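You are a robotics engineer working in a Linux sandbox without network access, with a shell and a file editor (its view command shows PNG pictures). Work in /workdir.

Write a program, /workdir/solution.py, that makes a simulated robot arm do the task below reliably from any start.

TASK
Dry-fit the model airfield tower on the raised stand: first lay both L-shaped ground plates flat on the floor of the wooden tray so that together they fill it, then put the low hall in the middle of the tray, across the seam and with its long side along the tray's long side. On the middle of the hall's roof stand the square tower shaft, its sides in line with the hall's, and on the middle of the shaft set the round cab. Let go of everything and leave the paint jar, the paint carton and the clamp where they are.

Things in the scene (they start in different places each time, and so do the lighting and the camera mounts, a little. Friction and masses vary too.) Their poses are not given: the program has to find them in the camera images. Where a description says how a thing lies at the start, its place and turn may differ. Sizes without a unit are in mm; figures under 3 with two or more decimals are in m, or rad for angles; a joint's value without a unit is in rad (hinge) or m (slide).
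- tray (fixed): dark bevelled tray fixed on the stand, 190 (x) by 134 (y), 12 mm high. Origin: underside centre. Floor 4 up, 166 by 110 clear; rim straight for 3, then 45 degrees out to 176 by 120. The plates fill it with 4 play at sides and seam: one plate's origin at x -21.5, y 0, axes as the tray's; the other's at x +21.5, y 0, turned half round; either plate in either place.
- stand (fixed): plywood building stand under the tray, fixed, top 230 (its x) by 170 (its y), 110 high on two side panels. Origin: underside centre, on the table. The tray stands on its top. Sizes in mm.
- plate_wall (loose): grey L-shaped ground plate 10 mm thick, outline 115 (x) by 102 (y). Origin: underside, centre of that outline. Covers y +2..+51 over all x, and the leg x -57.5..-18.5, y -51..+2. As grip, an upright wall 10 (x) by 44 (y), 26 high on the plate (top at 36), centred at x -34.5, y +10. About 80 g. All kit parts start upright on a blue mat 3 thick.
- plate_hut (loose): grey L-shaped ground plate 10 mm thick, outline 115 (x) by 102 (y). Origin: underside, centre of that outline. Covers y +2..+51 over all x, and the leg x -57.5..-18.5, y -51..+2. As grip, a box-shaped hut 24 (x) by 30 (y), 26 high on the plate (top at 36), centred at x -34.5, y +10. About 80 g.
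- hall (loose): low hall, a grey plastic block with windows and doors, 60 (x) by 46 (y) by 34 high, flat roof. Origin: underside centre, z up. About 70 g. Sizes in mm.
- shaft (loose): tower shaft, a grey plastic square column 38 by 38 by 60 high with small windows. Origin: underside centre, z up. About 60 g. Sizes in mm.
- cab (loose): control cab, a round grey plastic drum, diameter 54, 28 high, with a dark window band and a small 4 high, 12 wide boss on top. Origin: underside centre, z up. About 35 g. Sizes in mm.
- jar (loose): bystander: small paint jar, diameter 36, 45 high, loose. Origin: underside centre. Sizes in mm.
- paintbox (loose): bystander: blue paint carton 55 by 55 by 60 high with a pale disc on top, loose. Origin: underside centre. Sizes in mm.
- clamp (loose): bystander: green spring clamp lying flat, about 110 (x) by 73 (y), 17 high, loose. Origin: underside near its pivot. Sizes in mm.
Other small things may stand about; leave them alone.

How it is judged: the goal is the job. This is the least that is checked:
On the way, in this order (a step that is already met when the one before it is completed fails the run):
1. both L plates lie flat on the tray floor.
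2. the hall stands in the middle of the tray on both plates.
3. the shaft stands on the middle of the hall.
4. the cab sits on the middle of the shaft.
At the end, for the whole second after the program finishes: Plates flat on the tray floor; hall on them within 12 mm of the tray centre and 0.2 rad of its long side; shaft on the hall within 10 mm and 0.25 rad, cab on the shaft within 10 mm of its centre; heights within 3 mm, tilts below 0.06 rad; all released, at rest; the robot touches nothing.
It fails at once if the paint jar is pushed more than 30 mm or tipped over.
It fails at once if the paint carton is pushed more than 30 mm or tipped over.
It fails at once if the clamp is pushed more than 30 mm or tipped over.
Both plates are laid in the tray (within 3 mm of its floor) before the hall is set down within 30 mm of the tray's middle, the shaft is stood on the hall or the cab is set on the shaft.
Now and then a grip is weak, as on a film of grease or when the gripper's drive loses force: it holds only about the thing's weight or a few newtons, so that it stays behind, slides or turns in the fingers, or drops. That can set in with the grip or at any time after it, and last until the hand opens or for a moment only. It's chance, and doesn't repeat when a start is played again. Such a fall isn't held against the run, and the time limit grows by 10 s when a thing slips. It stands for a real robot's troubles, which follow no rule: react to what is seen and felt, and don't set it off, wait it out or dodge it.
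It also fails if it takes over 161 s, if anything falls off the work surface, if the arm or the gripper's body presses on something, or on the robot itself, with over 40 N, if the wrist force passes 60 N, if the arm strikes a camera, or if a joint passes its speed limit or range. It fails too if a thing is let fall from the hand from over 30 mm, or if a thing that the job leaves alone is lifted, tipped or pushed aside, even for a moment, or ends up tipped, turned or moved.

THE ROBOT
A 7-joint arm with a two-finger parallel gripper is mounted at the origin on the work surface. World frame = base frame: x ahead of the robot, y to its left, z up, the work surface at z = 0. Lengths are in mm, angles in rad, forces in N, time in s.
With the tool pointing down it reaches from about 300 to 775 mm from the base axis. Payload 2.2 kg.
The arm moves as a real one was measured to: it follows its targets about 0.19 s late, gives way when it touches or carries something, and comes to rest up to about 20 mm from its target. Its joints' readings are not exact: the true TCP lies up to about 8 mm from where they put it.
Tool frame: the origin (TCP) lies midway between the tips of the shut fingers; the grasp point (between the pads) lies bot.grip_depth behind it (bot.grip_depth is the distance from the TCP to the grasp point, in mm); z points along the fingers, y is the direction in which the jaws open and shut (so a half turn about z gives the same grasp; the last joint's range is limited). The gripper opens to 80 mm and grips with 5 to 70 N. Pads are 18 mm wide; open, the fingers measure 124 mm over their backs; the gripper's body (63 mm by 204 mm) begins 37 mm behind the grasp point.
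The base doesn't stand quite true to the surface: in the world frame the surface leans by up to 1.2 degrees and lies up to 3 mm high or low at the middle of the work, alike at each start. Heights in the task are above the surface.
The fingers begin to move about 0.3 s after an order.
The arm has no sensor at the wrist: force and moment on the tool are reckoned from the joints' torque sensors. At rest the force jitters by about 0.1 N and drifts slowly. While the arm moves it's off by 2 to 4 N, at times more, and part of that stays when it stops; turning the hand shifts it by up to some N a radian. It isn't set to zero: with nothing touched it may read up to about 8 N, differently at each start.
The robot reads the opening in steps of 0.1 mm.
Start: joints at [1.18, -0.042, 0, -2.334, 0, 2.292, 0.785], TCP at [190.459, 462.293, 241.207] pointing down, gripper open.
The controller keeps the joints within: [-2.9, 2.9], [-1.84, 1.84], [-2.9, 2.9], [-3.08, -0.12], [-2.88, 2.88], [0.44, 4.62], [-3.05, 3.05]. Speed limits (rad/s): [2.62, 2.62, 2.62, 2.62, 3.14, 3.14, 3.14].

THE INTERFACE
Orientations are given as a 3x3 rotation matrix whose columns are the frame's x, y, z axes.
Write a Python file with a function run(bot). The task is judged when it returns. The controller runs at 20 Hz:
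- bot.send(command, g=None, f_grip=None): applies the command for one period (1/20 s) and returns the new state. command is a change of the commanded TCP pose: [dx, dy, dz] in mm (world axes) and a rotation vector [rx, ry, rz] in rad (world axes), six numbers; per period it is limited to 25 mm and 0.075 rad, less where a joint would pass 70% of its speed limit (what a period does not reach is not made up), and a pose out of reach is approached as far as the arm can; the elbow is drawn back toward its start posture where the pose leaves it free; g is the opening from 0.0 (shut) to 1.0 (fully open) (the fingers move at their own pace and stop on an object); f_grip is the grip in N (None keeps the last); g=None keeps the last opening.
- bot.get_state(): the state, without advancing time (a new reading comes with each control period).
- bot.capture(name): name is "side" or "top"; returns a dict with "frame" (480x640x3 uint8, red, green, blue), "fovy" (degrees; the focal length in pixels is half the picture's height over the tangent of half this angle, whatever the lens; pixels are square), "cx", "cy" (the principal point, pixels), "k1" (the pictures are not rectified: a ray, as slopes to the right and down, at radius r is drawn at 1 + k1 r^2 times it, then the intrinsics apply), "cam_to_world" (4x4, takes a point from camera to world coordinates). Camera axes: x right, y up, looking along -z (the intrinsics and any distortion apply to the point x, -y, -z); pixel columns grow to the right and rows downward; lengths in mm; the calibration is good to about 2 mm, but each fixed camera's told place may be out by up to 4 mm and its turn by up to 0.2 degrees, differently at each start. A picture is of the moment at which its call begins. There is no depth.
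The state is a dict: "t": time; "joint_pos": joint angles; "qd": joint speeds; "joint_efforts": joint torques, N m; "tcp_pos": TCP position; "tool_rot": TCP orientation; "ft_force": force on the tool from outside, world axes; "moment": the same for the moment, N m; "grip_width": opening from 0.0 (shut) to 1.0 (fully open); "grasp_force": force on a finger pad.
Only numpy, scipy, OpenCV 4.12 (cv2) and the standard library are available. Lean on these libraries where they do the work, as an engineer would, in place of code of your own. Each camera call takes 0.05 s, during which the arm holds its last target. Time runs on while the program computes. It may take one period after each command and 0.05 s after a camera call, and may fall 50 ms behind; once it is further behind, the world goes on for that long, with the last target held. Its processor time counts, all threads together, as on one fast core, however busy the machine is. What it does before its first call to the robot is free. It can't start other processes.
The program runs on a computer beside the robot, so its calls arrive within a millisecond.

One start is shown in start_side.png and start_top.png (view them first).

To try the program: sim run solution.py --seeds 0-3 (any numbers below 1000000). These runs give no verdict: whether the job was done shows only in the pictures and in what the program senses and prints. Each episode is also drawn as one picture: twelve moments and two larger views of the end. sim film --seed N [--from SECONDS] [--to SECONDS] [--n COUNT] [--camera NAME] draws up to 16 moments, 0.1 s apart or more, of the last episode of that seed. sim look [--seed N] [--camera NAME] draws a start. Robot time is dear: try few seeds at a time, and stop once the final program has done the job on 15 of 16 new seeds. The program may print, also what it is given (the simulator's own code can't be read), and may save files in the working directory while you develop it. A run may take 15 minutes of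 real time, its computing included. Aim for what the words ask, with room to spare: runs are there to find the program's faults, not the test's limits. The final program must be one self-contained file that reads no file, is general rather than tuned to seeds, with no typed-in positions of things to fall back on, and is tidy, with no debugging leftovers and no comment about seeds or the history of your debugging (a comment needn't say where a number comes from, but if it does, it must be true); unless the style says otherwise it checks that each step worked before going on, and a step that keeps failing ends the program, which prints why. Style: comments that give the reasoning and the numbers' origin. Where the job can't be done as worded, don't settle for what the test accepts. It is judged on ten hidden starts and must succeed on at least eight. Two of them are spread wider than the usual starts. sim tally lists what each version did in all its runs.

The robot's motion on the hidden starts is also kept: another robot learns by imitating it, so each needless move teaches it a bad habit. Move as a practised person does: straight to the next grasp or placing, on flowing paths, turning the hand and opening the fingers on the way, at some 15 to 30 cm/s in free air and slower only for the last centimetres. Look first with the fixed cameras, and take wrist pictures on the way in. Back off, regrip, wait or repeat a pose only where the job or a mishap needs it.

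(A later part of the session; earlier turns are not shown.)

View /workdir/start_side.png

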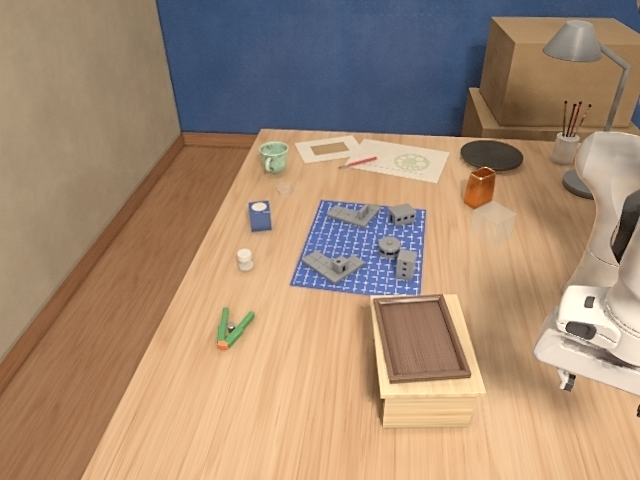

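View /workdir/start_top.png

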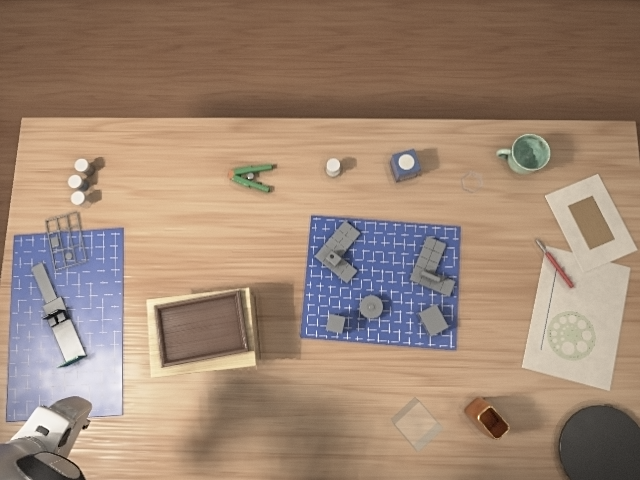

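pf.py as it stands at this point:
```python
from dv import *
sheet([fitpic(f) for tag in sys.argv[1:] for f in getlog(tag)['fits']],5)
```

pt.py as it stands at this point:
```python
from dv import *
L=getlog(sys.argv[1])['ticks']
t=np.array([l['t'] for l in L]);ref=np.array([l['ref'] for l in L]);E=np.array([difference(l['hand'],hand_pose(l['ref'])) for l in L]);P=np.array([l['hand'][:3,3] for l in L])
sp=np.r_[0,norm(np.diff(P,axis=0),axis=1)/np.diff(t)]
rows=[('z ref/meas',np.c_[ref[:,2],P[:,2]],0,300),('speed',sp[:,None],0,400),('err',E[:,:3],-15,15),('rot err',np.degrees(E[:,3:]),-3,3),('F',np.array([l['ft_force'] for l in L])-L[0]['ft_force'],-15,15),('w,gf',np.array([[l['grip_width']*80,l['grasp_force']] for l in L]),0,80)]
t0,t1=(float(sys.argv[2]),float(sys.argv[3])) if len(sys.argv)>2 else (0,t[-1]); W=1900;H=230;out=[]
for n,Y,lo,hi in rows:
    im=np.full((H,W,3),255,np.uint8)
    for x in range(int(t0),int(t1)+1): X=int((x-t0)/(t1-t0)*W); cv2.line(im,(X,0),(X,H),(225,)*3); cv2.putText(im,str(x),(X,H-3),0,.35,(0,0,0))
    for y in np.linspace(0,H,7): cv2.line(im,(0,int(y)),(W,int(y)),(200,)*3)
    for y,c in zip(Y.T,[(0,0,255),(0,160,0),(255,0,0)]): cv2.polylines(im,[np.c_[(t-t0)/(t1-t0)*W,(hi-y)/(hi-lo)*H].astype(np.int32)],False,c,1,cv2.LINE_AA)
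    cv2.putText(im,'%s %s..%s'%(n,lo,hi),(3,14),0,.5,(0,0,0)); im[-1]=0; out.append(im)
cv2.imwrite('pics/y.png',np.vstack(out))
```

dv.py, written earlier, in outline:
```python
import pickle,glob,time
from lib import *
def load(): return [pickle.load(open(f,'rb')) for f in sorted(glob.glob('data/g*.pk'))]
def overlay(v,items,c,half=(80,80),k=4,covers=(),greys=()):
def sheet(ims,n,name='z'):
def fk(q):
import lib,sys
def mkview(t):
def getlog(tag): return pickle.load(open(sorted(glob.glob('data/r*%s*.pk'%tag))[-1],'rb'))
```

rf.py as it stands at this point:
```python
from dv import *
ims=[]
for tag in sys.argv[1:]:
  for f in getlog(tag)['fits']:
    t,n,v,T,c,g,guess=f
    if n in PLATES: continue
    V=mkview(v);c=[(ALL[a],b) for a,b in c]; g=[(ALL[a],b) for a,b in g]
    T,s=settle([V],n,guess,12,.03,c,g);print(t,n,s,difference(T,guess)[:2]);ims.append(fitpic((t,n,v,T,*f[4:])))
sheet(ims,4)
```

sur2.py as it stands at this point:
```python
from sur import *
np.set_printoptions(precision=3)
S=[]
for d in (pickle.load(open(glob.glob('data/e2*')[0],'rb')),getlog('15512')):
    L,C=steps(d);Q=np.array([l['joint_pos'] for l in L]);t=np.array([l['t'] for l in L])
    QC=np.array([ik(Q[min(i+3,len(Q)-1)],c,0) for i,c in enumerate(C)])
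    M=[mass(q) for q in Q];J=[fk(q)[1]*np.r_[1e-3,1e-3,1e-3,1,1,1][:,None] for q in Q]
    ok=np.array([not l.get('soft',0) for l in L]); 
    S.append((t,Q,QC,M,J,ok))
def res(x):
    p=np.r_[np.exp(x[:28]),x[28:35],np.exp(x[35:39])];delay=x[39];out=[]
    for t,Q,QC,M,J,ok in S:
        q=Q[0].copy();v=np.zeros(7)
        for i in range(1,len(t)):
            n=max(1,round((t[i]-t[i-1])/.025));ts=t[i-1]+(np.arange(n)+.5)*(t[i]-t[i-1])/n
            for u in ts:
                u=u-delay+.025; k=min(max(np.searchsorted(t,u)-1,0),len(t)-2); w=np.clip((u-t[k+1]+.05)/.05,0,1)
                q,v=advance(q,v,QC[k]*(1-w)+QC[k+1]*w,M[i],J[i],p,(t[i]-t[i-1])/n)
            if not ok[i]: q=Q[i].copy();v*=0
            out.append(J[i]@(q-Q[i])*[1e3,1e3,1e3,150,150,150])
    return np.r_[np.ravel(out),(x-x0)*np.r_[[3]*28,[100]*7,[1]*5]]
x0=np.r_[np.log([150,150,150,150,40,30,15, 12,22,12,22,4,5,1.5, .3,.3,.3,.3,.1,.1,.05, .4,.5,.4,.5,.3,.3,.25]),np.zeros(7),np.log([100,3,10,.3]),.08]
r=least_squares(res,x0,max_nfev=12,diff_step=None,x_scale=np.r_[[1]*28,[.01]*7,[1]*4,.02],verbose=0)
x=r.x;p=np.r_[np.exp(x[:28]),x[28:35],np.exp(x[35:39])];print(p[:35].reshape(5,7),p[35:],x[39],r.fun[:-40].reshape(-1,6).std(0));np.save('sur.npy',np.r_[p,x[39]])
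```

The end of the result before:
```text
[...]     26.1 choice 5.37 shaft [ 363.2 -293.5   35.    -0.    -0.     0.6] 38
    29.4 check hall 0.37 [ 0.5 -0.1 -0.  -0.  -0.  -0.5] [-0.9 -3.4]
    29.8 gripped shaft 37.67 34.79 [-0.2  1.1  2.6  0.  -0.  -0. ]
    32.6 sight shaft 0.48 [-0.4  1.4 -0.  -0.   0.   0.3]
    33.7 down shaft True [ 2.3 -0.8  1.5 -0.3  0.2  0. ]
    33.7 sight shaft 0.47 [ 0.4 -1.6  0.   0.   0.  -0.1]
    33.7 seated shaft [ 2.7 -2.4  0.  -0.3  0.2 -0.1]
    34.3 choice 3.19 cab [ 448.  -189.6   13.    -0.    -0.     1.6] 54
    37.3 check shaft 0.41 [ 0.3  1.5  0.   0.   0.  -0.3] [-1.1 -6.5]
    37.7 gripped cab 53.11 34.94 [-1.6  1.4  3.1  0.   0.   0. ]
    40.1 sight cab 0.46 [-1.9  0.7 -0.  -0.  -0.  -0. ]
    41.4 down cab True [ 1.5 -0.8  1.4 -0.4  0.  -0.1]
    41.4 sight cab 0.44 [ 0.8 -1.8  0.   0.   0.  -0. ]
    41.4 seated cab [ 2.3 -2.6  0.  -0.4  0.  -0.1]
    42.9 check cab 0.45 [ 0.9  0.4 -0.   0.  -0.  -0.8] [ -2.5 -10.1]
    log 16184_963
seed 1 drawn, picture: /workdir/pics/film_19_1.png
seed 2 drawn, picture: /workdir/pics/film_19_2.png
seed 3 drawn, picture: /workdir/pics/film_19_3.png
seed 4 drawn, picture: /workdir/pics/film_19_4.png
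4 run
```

```bash
cd /workdir; python3 pf.py 16207 ; cp pics/z.png pics/z2.png; python3 pf.py 16186; python3 pt.py 16186 0 29
```

View /workdir/pics/z2.png

View /workdir/pics/z.png

View /workdir/pics/y.png

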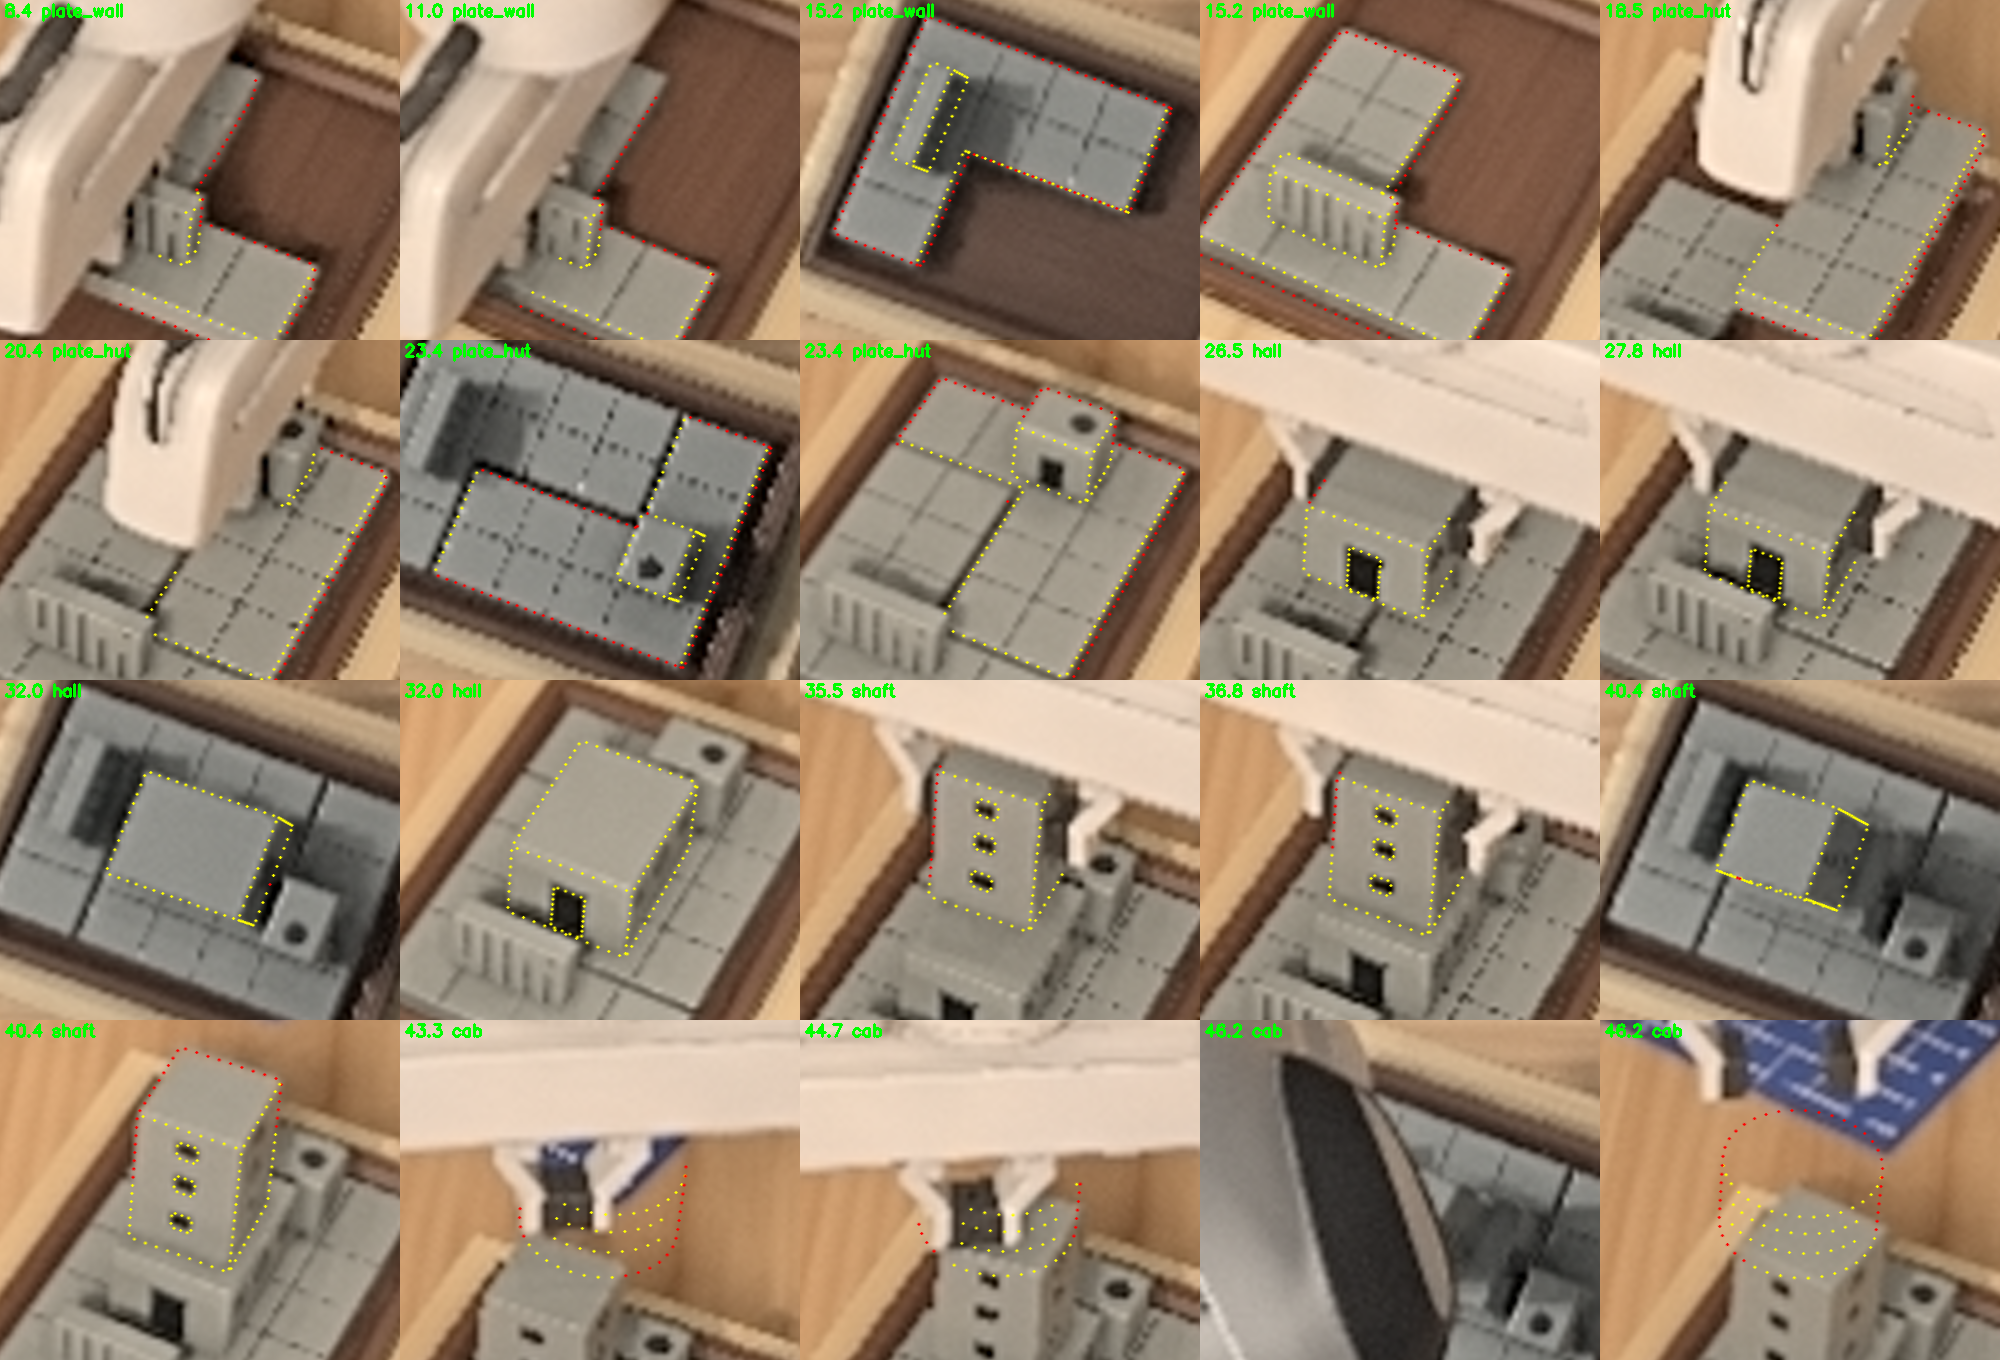

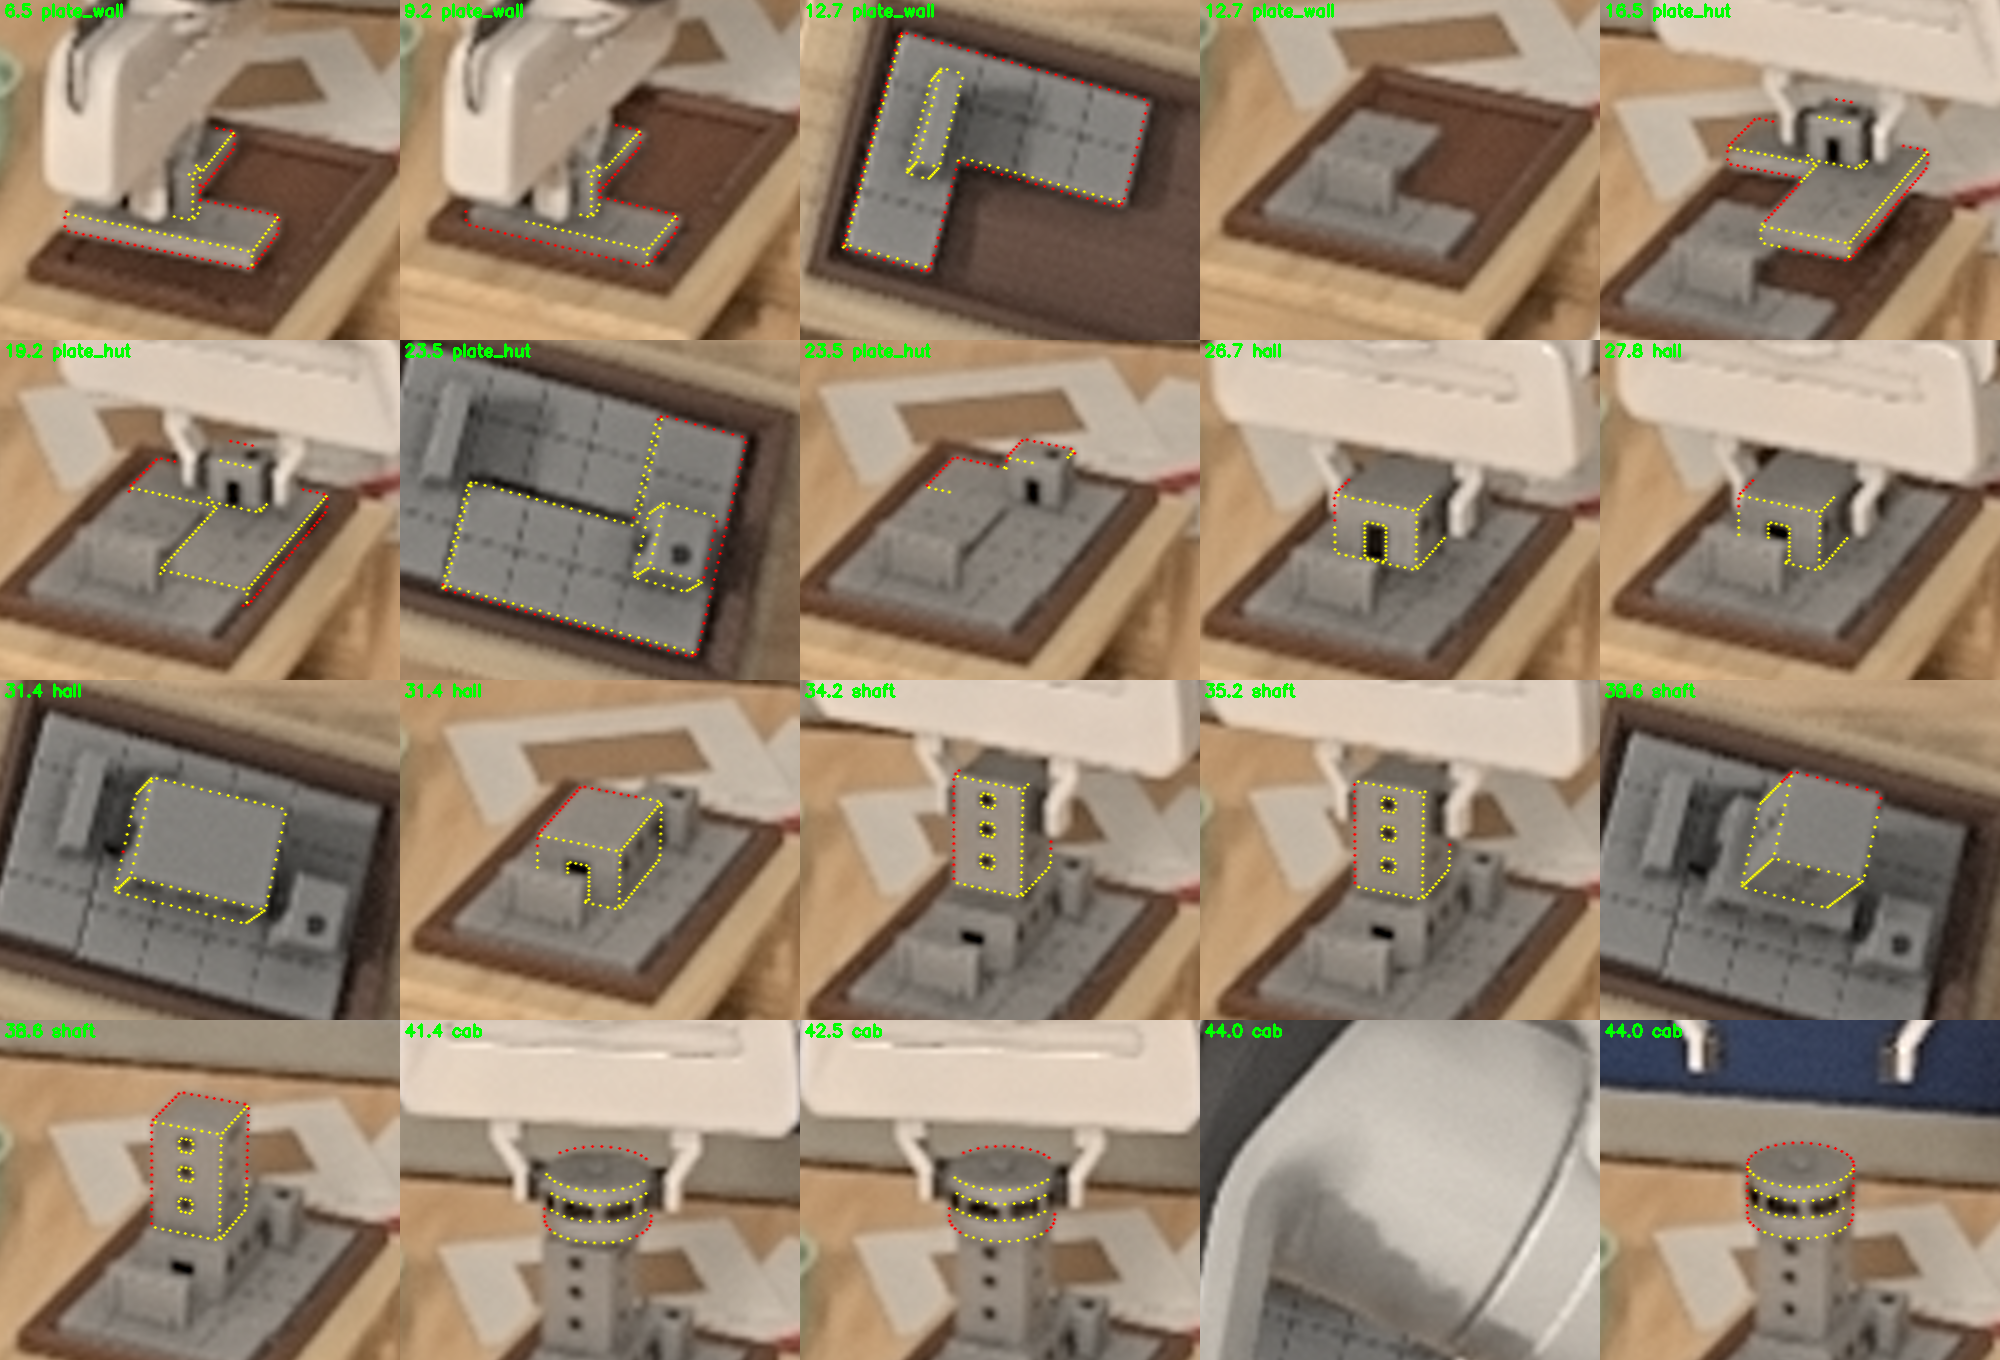

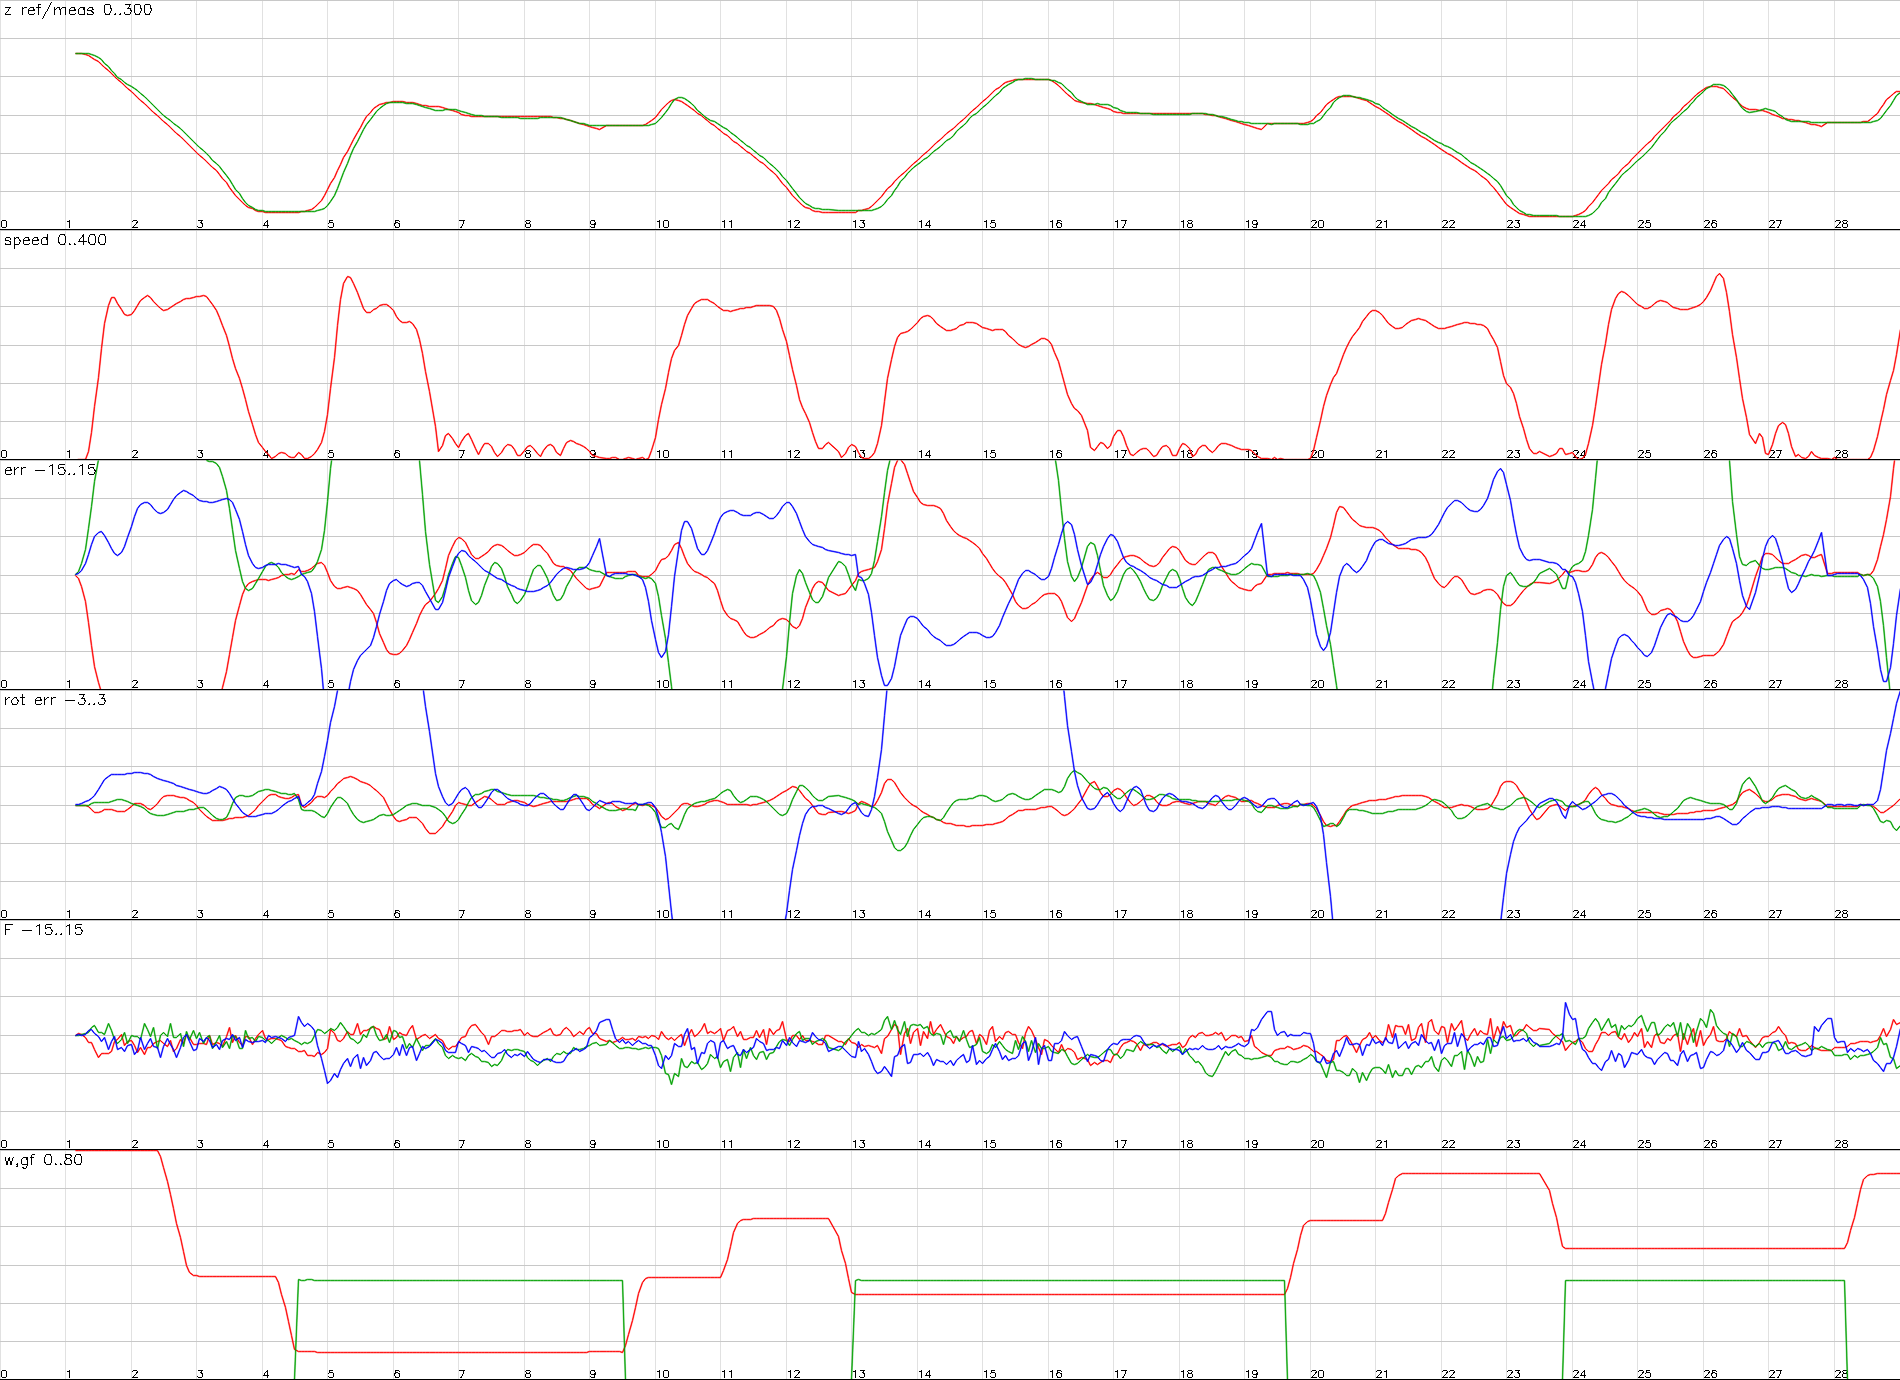

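```bash
cd /workdir; cat > rf.py <<'E'
from dv import *
np.set_printoptions(precision=1)
for tag in sys.argv[1:]:
  print(tag);F=getlog(tag)['fits']
  for i in range(0,len(F),4):
    t,n,v,T,c,g,guess=F[i+3];c=[(ALL[a],b) for a,b in c if a!='LIMB']; g=[(ALL[a],b) for a,b in g]
    top,side=mkview(F[i+2][2]),mkview(v);R=F[i+1][3]
    a,b=[settle([V],n,T,6,.03,c,g)[0] for V in (top,side)]; f=refine([top,side],n,T,np.array([9,9,9,.05,.05,.1]),c,g)[0]
    print(n,'top-seated',difference(a,R)[:2],'side-seated',difference(b,R)[:2],'free',difference(f,T)*[1,1,1,57,57,57])
for l in getlog('16186')['ticks']:
    if 8.4<l['t']<10.3 or 34.6<l['t']<35.9: print('%.2f'%l['t'],l['ref'][:3],l['hand'][:3,3],l['sent'][:3,3],l['ft_force'],l['qd']*100,'%.1f'%(l['grip_width']*80))
for l in getlog('16207')['ticks']:
    if 40.7<l['t']<42.6: print('%.2f'%l['t'],l['hand'][:3,3],l['ft_force'],'%.1f %.1f'%(l['grip_width']*80,l['grasp_force']))
E
python3 rf.py 16193 16207 16186 16184
```

View /workdir/pics/film_19_2.png

```text
16193
plate_wall top-seated [-0.6  2.7] side-seated [0.  5.1] free [ 0.1  0.   0.3 -1.7 -1.  -0.2]
plate_hut top-seated [ 0.5 -0.7] side-seated [0.7 1. ] free [ 0.2 -0.4 -0.9 -0.6 -0.6 -0.1]
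hall top-seated [0.1 0.5] side-seated [-0.2  1.2] free [ 0.1 -0.1 -0.5  0.1 -0.1  0.1]
shaft top-seated [1.8 2.9] side-seated [0.4 4.6] free [-0.  -0.3 -0.5 -0.1  0.  -0.5]
cab top-seated [-6.9 10.3] side-seated [0.5 3. ] free [0.  1.  0.3 0.3 0.3 0. ]
16207
plate_wall top-seated [-0.9  2.8] side-seated [-0.7  0.6] free [-0.1  0.2  1.5  0.1 -0.9  0.1]
plate_hut top-seated [-1.5  0.9] side-seated [-0.4  0. ] free [ 0.1  0.   0.6 -0.3 -0.7  0. ]
hall top-seated [ 0.7 -0.9] side-seated [0.7 0. ] free [ 0.1  0.3 -0.6  0.4 -0.2  0.1]
shaft top-seated [0.5 1.6] side-seated [0.1 0.7] free [ 0.1  0.5  0.8  0.2 -0.3 -0.3]
cab top-seated [7.6 1. ] side-seated [ 1.6 -1. ] free [ 0.1  2.5  2.4 -0.6 -0.2 -0. ]
16186
plate_wall top-seated [-2.1  6.2] side-seated [-2.3  3.3] free [-0.5  0.3  1.6 -0.7 -0.6 -0.1]
plate_hut top-seated [0.7 5.1] side-seated [0.3 2.3] free [ 0.1  0.3  0.9  0.2 -1.5  0.2]
hall top-seated [0.2 4.6] side-seated [0.2 2.4] free [-0.5 -0.   1.7 -1.8 -0.  -0.5]
shaft top-seated [0.9 6.8] side-seated [0.4 4.9] free [-1.   1.   1.2  0.2  0.9 -0.6]
cab top-seated [ 2.4 -1. ] side-seated [0.7 2.3] free [-0.2 -0.  -0.3  0.7  0.4 -0.1]
16184
plate_wall top-seated [1.  1.8] side-seated [0.2 0.2] free [-0.4  0.3  1.3  0.2 -0.5 -0. ]
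plate_hut top-seated [-2.7  2.3] side-seated [-3.2  1.3] free [-0.1  0.   0.5 -0.5 -0.3 -0. ]
hall top-seated [ 0.5 -0.2] side-seated [0.7 0.3] free [ 0.1  0.1 -0.1  0.  -0.4 -0.1]
shaft top-seated [0.4 2.1] side-seated [0.4 0.8] free [-0.   0.6  0.9  0.4 -0.1 -0. ]
cab top-seated [ 7.3 -2.7] side-seated [0.9 0.4] free [ 1.2 -1.7 -1.9  1.1 -0.8 -0.3]
8.45 [ 650.4 -231.2  147.3] [ 652.  -233.9  146.9] [ 646.6 -229.1  152.4] [ 2.  -2.  -1.6] [-6.9 -1.9  5.1 -2.4 -3.5  1.5  2.6] 9.7
8.50 [ 650.4 -231.2  146.7] [ 651.6 -234.4  146.8] [ 646.9 -227.9  150.7] [ 1.8 -1.7 -1.8] [-5.4 -1.2  5.6 -2.6 -4.1  2.8  4. ] 9.7
8.55 [ 650.4 -231.2  145.9] [ 651.5 -234.4  146.4] [ 647.1 -230.3  146.2] [ 1.9 -1.8 -1.8] [-3.7 -0.2  6.  -2.9 -4.6  4.   4.9] 9.7
8.60 [ 650.4 -231.2  144.9] [ 651.5 -233.7  145.7] [ 647.1 -230.3  144.4] [ 2.6 -1.4 -1.6] [-2.4 -0.2  6.6 -4.4 -5.   4.7  3. ] 9.7
8.65 [ 650.4 -231.2  143.8] [ 651.3 -232.7  144.7] [ 647.1 -230.3  142.9] [ 2.9 -1.6 -1. ] [-2.7  0.   6.8 -5.7 -4.9  4.3 -0. ] 9.7
8.70 [ 650.4 -231.2  142.5] [ 650.9 -231.7  143.4] [ 647.  -230.2  141.6] [ 2.3 -1.6 -0.4] [-3.2 -0.1  6.7 -6.5 -4.5  5.4 -0. ] 9.7
8.75 [ 650.4 -231.2  141.3] [ 650.5 -230.9  142.1] [ 647.  -230.1  140.4] [ 1.7 -0.8 -0.2] [-3.5  0.1  6.  -6.6 -3.3  6.   0.3] 9.7
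8.80 [ 650.4 -231.2  140.1] [ 650.  -230.4  140.8] [ 646.9 -230.1  139.4] [ 2.  -1.1  0. ] [-3.5  0.   5.  -6.4 -2.3  6.5  3.4] 9.7
8.85 [ 650.4 -231.2  138.9] [ 649.5 -230.2  139.6] [ 646.9 -230.1  138.4] [ 2.4 -1.1 -0.3] [-3.3  0.1  4.1 -5.9 -2.2  6.5  5.9] 9.7
8.90 [ 650.4 -231.2  137.7] [ 649.1 -230.2  138.5] [ 646.9 -230.1  137.1] [ 2.  -1.  -0.1] [-3.2 -0.   3.6 -5.4 -2.5  6.3  6.4] 9.7
8.95 [ 650.4 -231.2  136.5] [ 648.7 -230.2  137.6] [ 646.9 -230.2  135.8] [ 2.6 -0.7  0.2] [-3.3 -0.   3.6 -5.  -3.3  6.   4.4] 9.7
9.00 [ 650.4 -231.2  135.2] [ 648.5 -230.4  136.8] [ 646.9 -230.2  134.4] [ 2.9 -0.6  1.5] [-3.2 -0.   4.  -3.  -5.   6.7  1.1] 9.8
9.05 [ 650.4 -231.2  134. ] [ 648.6 -230.6  136.5] [ 646.9 -230.2  133. ] [ 2.1 -0.3  1.7] [-3.3  0.   4.3 -1.6 -5.6  5.   0.1] 9.8
9.10 [ 650.4 -231.2  132.7] [ 648.8 -230.7  136.3] [ 647.2 -230.2  131.9] [ 2.1 -0.2  2.4] [-3.8 -0.   4.9 -1.2 -5.2  4.  -0. ] 9.8
9.15 [ 650.4 -231.2  131.4] [ 648.9 -230.7  136.2] [ 647.4 -230.2  130.9] [ 1.4 -0.6  3.5] [-4.1 -0.   4.8 -0.7 -3.6  3.4  0. ] 9.8
9.25 [ 648.9 -230.7  136.2] [ 649.2 -230.8  136.1] [ 645.2 -229.7  141.3] [ 1.1 -0.4  3.8] [-3.9 -0.   4.  -0.2 -0.6  1.6  0. ] 9.8
9.30 [ 648.9 -230.7  136.2] [ 649.3 -230.9  136. ] [ 644.9 -229.6  141.2] [1.2 0.  3.9] [-2.6 -0.2  2.7  0.1 -1.4 -0.1 -0.1] 9.8
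9.35 [ 648.9 -230.7  136.2] [ 649.3 -231.   136.2] [ 644.9 -229.6  141.2] [ 1.  -0.2  2.5] [-1.2 -0.8  1.4 -0.  -4.  -0.3  0.7] 9.8
9.40 [ 648.9 -230.7  136.2] [ 649.3 -231.1  136.4] [ 644.9 -229.6  141.2] [ 1.1 -0.5  1.3] [-0.3 -0.3  0.9 -0.1 -4.1  0.1  3.1] 9.8
9.45 [ 648.9 -230.7  136.2] [ 649.3 -231.2  136.4] [ 644.9 -229.5  141.1] [ 1.3 -0.9  0.9] [-0.5  0.1  1.1 -0.  -4.  -0.   3.1] 9.8
9.50 [ 648.9 -230.7  136.2] [ 649.3 -231.1  136.4] [ 644.9 -229.5  141.2] [ 1.6 -1.   1.2] [-1.2  0.1  1.8 -0.  -2.7  0.1  2.6] 9.7
9.55 [ 648.9 -230.7  136.2] [ 649.3 -231.   136.4] [ 644.9 -229.4  141.2] [ 1.3 -0.8  0.7] [-2.6 -0.2  3.4  0.  -0.6  0.2  0.8] 11.9
9.60 [ 648.9 -230.7  136.2] [ 649.3 -230.8  136.3] [ 644.9 -229.5  141.2] [ 1.3 -0.9  0.9] [-3.5  0.2  4.2 -0.3 -0.1 -0.3 -0. ] 15.9
9.65 [ 648.9 -230.7  136.2] [ 649.4 -230.6  136.2] [ 644.9 -229.5  141.2] [ 1.5 -1.   0.5] [-4.2 -0.3  4.7  0.1 -1.   0.2 -0. ] 20.6
9.70 [ 648.9 -230.7  136.2] [ 649.4 -230.6  136.1] [ 644.9 -229.6  141.2] [ 1.2 -1.   0.9] [-4.   0.1  4.  -0.2 -1.9 -0.2  0. ] 25.4
9.75 [ 649.4 -230.6  136.2] [ 649.3 -230.8  136.1] [ 645.6 -229.5  142.1] [ 1.8 -1.1  1.1] [-3.3 -0.   3.3 -0.  -2.9  0.   0.7] 30.3
9.80 [ 649.4 -230.6  136.6] [ 649.2 -231.   136. ] [ 645.4 -229.2  145. ] [ 1.6 -1.   0.7] [-2.6  0.   2.6 -0.  -2.9 -0.   0.6] 33.8
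9.85 [ 649.4 -230.6  137.7] [ 649.2 -231.   136. ] [ 645.2 -228.9  150.1] [ 1.7 -0.8  0.7] [-2.7 -0.2  3.1 -0.2 -1.7 -0.3  0. ] 35.2
9.90 [ 649.4 -230.6  139.7] [ 649.2 -231.   136.2] [ 645.2 -228.8  156.9] [ 1.5 -0.9  0.4] [-2.3 -1.1  2.9  0.1 -1.8  0.1  0.4] 35.6
9.95 [ 649.4 -230.5  142.9] [ 649.4 -231.   137. ] [ 645.1 -227.7  164.4] [ 1.8 -0.9  0.4] [-1.7 -3.7  2.5  0.  -2.3 -0.1  1.7] 35.7
10.00 [ 649.4 -229.8  147.2] [ 650.  -231.   138.9] [ 644.6 -223.8  171.2] [ 1.7 -0.9 -0.9] [-1.1 -7.6  2.2 -0.  -3.3 -0.   2.1] 35.8
10.05 [ 649.4 -228.2  152.4] [ 650.8 -231.   142.3] [ 643.4 -216.6  175.9] [ 1.4 -1.  -2.2] [ -0.7 -12.3   2.9   0.   -5.5  -2.7  -0. ] 35.8
10.10 [ 649.5 -224.9  157.8] [ 651.5 -230.2  147. ] [ 642.3 -207.6  179.1] [ 2.4 -1.9 -2.6] [ -0.4 -17.2   6.1   0.  -10.  -13.6   0. ] 35.8
10.15 [ 649.7 -219.6  162.8] [ 651.9 -228.   152.8] [ 641.6 -197.9  180.2] [ 1.5 -4.3 -0.9] [ -0.1 -20.8  11.7   0.  -13.6 -21.9   0. ] 35.8
10.20 [ 650.  -212.2  166.7] [ 652.5 -223.6  159. ] [ 641.  -187.3  178.8] [ 1.3 -4.4 -1.4] [  0.  -22.1  18.3  -0.3 -14.7 -23.7  -7.7] 35.8
10.25 [ 650.3 -202.7  169.2] [ 653.5 -217.3  165.1] [ 641.7 -176.7  175.8] [ 1.6 -5.7 -0.9] [  0.3 -22.9  24.   -6.3 -14.1 -15.4 -17.6] 35.8
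34.65 [ 631.8 -285.6  202.2] [ 635.6 -285.6  205.7] [ 631.9 -287.   197.6] [ 2.2  0.7 -1.1] [-0.6  3.8 -0.  -0.1 -0.1 -0.4 -0. ] 37.6
34.70 [ 631.8 -285.6  200.7] [ 635.2 -285.8  204. ] [ 631.8 -287.   197.5] [2.9 0.3 0.2] [-1.1  5.8 -0.1 -0.  -0.1  0.2 -0.1] 37.6
34.75 [ 631.8 -285.5  199.5] [ 634.7 -286.   201.7] [ 631.9 -286.8  198.5] [2.7 0.8 1. ] [-1.5  6.6 -0.   0.   0.  -0.   0. ] 37.6
34.80 [ 631.8 -285.5  198.8] [ 634.2 -286.3  199.5] [ 632.1 -286.4  199.6] [3.3 1.2 0.7] [-1.4  6.2 -0.1 -0.1 -0.1 -0.  -0. ] 37.6
34.85 [ 631.8 -285.5  198.2] [ 633.7 -286.6  197.6] [ 632.4 -286.   200. ] [2.9 0.4 0.3] [-1.   4.6 -0.  -0.1 -0.   0.   0. ] 37.6
34.90 [ 631.8 -285.5  197.7] [ 633.4 -286.7  196.4] [ 632.6 -285.6  199.6] [ 2.8 -0.   0.3] [-0.4  2.2 -0.   0.1 -0.1  0.1 -0. ] 37.6
34.95 [ 631.8 -285.5  197.1] [ 633.4 -286.7  196.2] [ 632.7 -285.4  198.4] [ 2.7 -0.   1.6] [-0.1 -0.2  0.4  0.2  0.2  1.   0.1] 37.6
35.00 [ 631.8 -285.5  196.3] [ 633.4 -286.6  196.2] [ 633.2 -286.   193.5] [ 2.4 -0.4  1.5] [-0.1 -0.1  0.2  0.   0.2 -0.2 -0.1] 37.6
35.05 [ 631.8 -285.5  195.3] [ 633.4 -286.5  196.2] [ 633.1 -286.   191.6] [ 2.1 -0.3  1.3] [ 0.   0.3  0.3 -0.  -0.2 -0.1 -0. ] 37.6
35.10 [ 631.8 -285.5  194.1] [ 633.5 -286.4  196.1] [ 633.1 -286.   190.1] [ 1.9 -0.4  1.9] [0.  0.2 0.1 0.1 0.  0.2 0. ] 37.6
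35.15 [ 631.8 -285.5  192.9] [ 633.5 -286.4  196. ] [ 633.1 -286.   188.7] [ 1.9 -0.2  3.1] [ 0.   0.1 -0.  -0.  -0.   0.4 -0. ] 37.6
35.20 [ 631.8 -285.5  191.7] [ 633.5 -286.4  196. ] [ 633.1 -286.   187.6] [ 1.8 -0.1  3.7] [-0.  -0.   0.  -0.4  0.   0.8 -0. ] 37.6
35.30 [ 633.5 -286.4  196. ] [ 633.7 -286.4  195.9] [ 634.4 -286.5  196.9] [ 0.9 -0.1  5. ] [-0.  -0.   0.1 -0.7 -0.1  2.6 -0. ] 37.6
35.35 [ 633.5 -286.4  196. ] [ 633.8 -286.4  195.9] [ 634.2 -286.4  196.8] [ 1.2 -0.2  5.1] [ 0.1  0.   0.   0.  -0.1 -0.5  0.1] 37.6
35.40 [ 633.5 -286.4  196. ] [ 633.9 -286.5  196. ] [ 634.1 -286.4  196.8] [ 1.2 -0.1  2.7] [-0.3 -0.2  0.3  0.1 -0.  -0.2  0.1] 37.6
35.45 [ 633.5 -286.4  196. ] [ 633.9 -286.5  196.1] [ 634.1 -286.4  196.7] [ 1.2 -0.2  3. ] [-0.4 -0.1  0.4  0.1 -0.1  0.   0. ] 37.6
35.50 [ 633.5 -286.4  196. ] [ 633.9 -286.5  196.1] [ 634.1 -286.4  196.7] [ 1.1 -0.3  2.9] [-0.4 -0.1  0.4 -0.   0.  -0.   0. ] 37.6
35.55 [ 633.5 -286.4  196. ] [ 633.9 -286.5  196. ] [ 634.1 -286.4  196.7] [ 1.1 -0.2  2.9] [-0.4 -0.   0.5  0.   0.  -0.   0. ] 37.6
35.60 [ 633.5 -286.4  196. ] [ 633.9 -286.5  196. ] [ 634.1 -286.4  196.7] [ 1.8 -0.4  1.2] [-0.6  0.8  0.7 -0.  -0.1  0.6  0. ] 39.8
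35.65 [ 633.5 -286.4  196. ] [ 633.9 -286.4  195.7] [ 634.1 -286.4  196.8] [ 1.7 -0.8  1.3] [-0.4  0.8  0.8 -0.1 -0.1 -0.2  0. ] 43.7
35.70 [ 633.5 -286.4  196. ] [ 633.9 -286.3  195.4] [ 634.1 -286.5  196.8] [ 1.9 -0.8  1.9] [-0.5  0.8  0.5  0.1  0.1  0.1 -0. ] 48.3
35.75 [ 633.5 -286.4  196. ] [ 633.8 -286.3  195.1] [ 634.2 -286.5  196.8] [ 2.4 -1.1  1.8] [-0.3  0.8  0.4  0.1 -0.  -0.  -0. ] 53.2
35.80 [ 633.8 -286.3  195.2] [ 633.8 -286.2  194.9] [ 634.7 -286.3  196.8] [ 2.3 -0.7  1.7] [-0.2  0.5  0.3 -0.1  0.1 -0.   0. ] 58.1
35.85 [ 633.8 -286.3  195.6] [ 633.8 -286.2  194.8] [ 634.4 -286.3  199.9] [ 2.4 -0.6  1.7] [-0.3  0.1  0.4 -0.1  0.1  0.   0. ] 61.7
40.73 [ 435.8 -199.7   14.8] [-0.9 -0.4 -5. ] 59.5 0.0
40.77 [ 435.7 -199.9   14.5] [-0.9 -0.2 -5. ] 54.5 0.0
40.83 [ 435.8 -200.2   14.5] [-0.8  0.7 -4.5] 53.1 35.0
40.88 [ 435.8 -200.5   14.5] [-0.8  0.7 -4.7] 53.1 35.0
40.92 [ 435.7 -200.7   14.5] [-0.7  1.1 -4.6] 53.1 35.0
40.98 [ 435.7 -200.7   14.5] [-0.7  0.9 -5.1] 53.3 19.6
41.02 [ 435.7 -200.6   14.5] [-0.4  0.7 -5.3] 53.5 3.8
41.08 [ 435.8 -200.5   14.5] [-0.5  0.3 -5.4] 53.5 2.5
41.12 [ 435.9 -200.4   14.6] [-0.8  0.2 -6. ] 53.5 2.4
41.17 [ 436.4 -200.3   15.4] [-1.4 -0.1 -6.8] 53.5 2.4
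41.23 [ 437.  -199.7   17. ] [-0.9  0.4 -6.8] 53.5 2.4
41.27 [ 438.1 -198.1   19.9] [-1.  -0.9 -8.5] 53.5 2.4
41.33 [ 439.6 -195.3   24.3] [-1.  -2.1 -8.3] 53.5 2.4
41.38 [ 441.5 -190.5   30.1] [-1.6 -2.4 -8.3] 53.5 2.4
41.42 [ 443.6 -183.4   37. ] [ 0.1 -3.7 -8. ] 52.9 2.1
41.48 [ 445.9 -173.9   44.8] [ 0.9 -2.1 -8.1] 43.0 0.0
41.52 [ 448.  -162.5   52.8] [ 1.6 -3.9 -7.5] 33.1 0.0
41.58 [ 449.6 -149.6   60.9] [ 0.6 -1.7 -7. ] 23.2 0.0
41.62 [ 450.7 -136.1   68.7] [-0.1 -2.8 -6. ] 13.1 0.0
41.67 [ 451.4 -122.6   76.1] [-0.3 -1.9 -6.1] 4.9 0.0
41.73 [ 451.8 -109.4   83.2] [-1.6 -1.6 -5.7] 1.7 0.0
41.77 [452.1 -96.8  89.9] [-0.7 -1.4 -7.1] 0.6 0.0
41.83 [452.6 -84.6  96.4] [-0.4 -1.9 -6.7] 0.4 0.0
41.88 [453.3 -72.8 102.7] [-1.8 -1.9 -6.8] 0.4 0.0
41.92 [454.3 -61.5 108.9] [-1.   0.1 -6.9] 0.4 0.0
41.98 [455.4 -50.4 115.1] [-1.1 -1.  -6.5] 0.4 0.0
42.02 [456.3 -39.4 121.2] [ 0.3 -1.1 -6.1] 0.4 0.0
42.08 [456.9 -28.2 127.3] [-0.1 -1.7 -6.5] 0.4 0.0
42.12 [457.3 -16.8 133.3] [-0.5 -2.  -5.8] 0.4 0.0
42.17 [457.9  -5.3 139.7] [-0.9 -1.1 -7.2] 0.4 0.0
42.23 [459.2   6.4 146.6] [-0.3 -2.1 -6.5] 0.4 0.0
42.27 [460.9  18.3 154. ] [-0.8 -2.3 -4.8] 0.4 0.0
42.33 [462.7  30.2 161.6] [-1.  -2.3 -5.7] 0.4 0.0
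42.38 [464.5  42.1 169.1] [ 0.9 -1.7 -6. ] 0.4 0.0
42.42 [466.2  53.9 176.4] [ 1.  -2.  -6.4] 0.4 0.0
42.48 [467.6  65.6 183.4] [-0.1 -1.3 -7.2] 0.4 0.0
42.52 [468.9  77.3 189.9] [-0.1 -2.1 -5.3] 0.4 0.0
42.58 [470.1  89.  196.2] [ 0.2 -2.1 -4.8] 0.4 0.0
```

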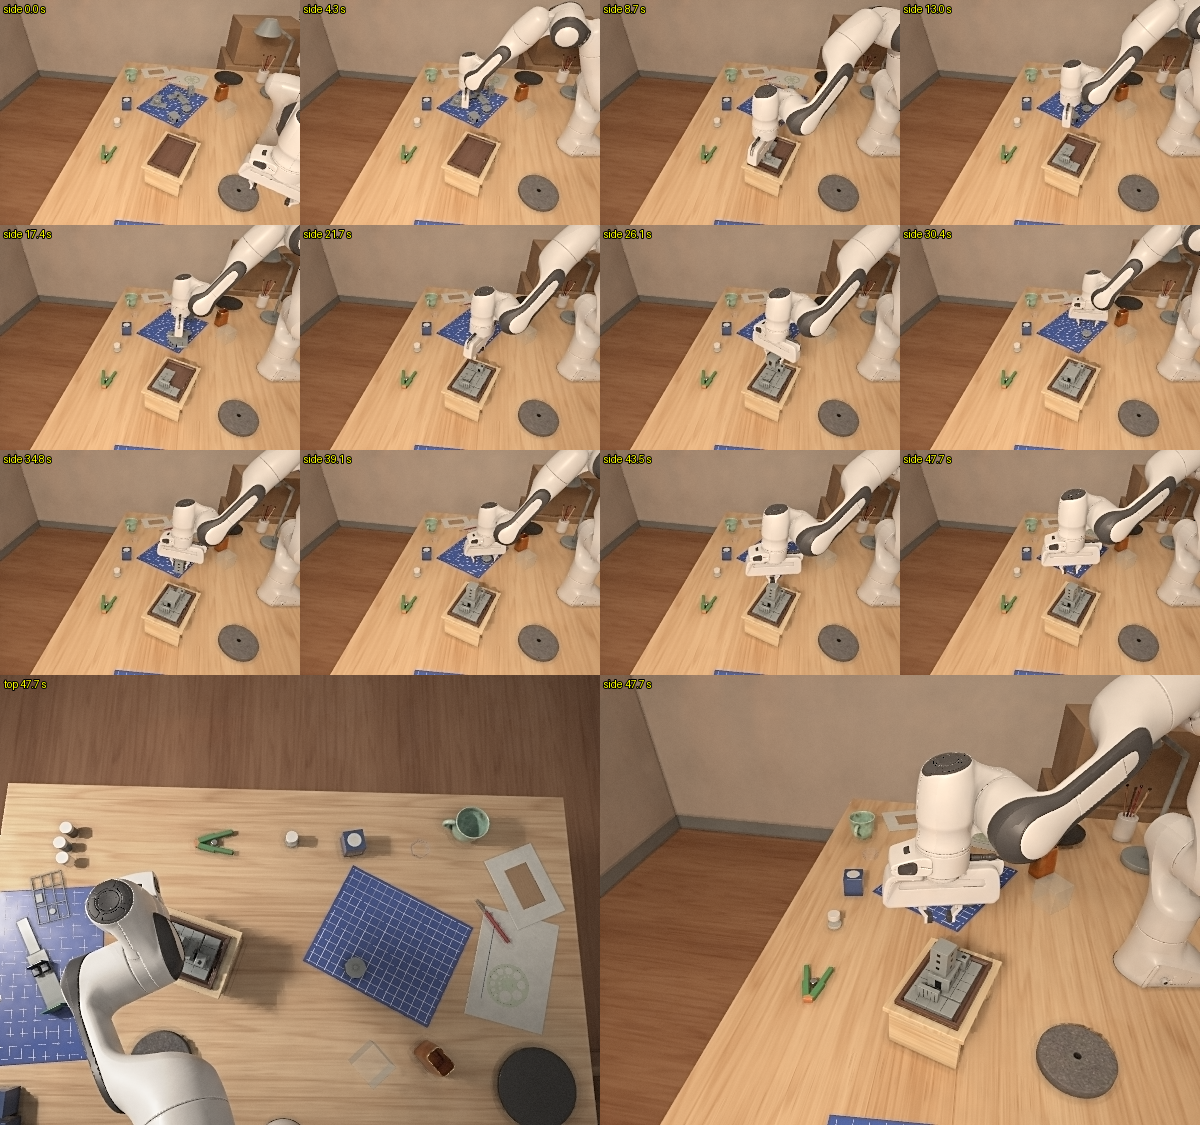

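```bash
cd /workdir; export OMP_NUM_THREADS=1; sed -i "s/getlog('15512')):/getlog('15512'))[:0]+(getlog(sys.argv[1]),):/; s/^r=least_squares(res,x0,max_nfev=12/P0=np.load('sur.npy');x0=np.r_[np.log(P0[:28]),P0[28:35],np.log(P0[35:39]),P0[39]]\nr=least_squares(res,x0,max_nfev=8/; s/np.save('sur.npy'/np.save('sur%s.npy'%sys.argv[1]/; s/\[3\]\*28/[10]*21,[3]*7/; s/,\[1\]\*5\]/,[10]*4,1000]/" sur2.py; for t in 16193 16186 16184 16207; do python3 sur2.py $t > s$t.txt & done; wait; cat s1*.txt
```

```text
[[ 43.568  76.997 107.207  23.911 106.488  73.867  14.545]
 [  8.569  15.089  13.337   6.802  11.501   7.954   1.477]
 [  0.135   0.226   0.473   0.173   0.063   0.145   0.014]
 [  0.327   1.654   0.788   0.935   1.525   1.811   0.47 ]
 [  0.004   0.019  -0.004   0.008  -0.002   0.009  -0.   ]] [384.704  11.154  29.319   1.567] 0.096268942232998 [0.984 0.766 1.186 0.685 0.633 0.425]
[[ 44.272  72.765  92.94   23.081 134.75   76.772  14.792]
 [  7.976  14.271  14.271   6.593  11.935   8.003   1.481]
 [  0.136   0.222   0.488   0.157   0.062   0.144   0.014]
 [  0.516   1.601   0.597   0.894   1.708   1.991   0.415]
 [ -0.002   0.02    0.003   0.009  -0.008   0.008   0.004]] [395.546  11.21   31.032   1.627] 0.09730287954356645 [0.981 0.846 1.196 0.574 0.605 0.451]
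[[ 47.128  69.181 105.218  22.254 113.805  69.289  13.578]
 [  7.724  13.747  13.833   6.261  11.346   7.248   1.404]
 [  0.139   0.21    0.452   0.183   0.062   0.138   0.014]
 [  0.448   1.467   0.885   0.942   1.673   1.813   0.436]
 [  0.003   0.02   -0.003   0.01   -0.001   0.006  -0.   ]] [380.123  12.457  30.852   1.732] 0.09540343376545052 [0.838 0.838 1.188 0.558 0.74  0.473]
[[ 52.179  60.224 140.448  27.264  90.651  73.69   14.277]
 [  9.661  12.4    17.957   6.813  10.181   7.738   1.489]
 [  0.157   0.201   0.435   0.136   0.063   0.142   0.014]
 [  0.322   1.319   0.817   1.173   1.35    2.091   0.463]
 [  0.015   0.02   -0.014   0.009  -0.001   0.006  -0.   ]] [374.356  11.416  27.862   1.593] 0.09475463299211158 [1.069 0.9   0.951 0.741 0.852 0.44 ]
```

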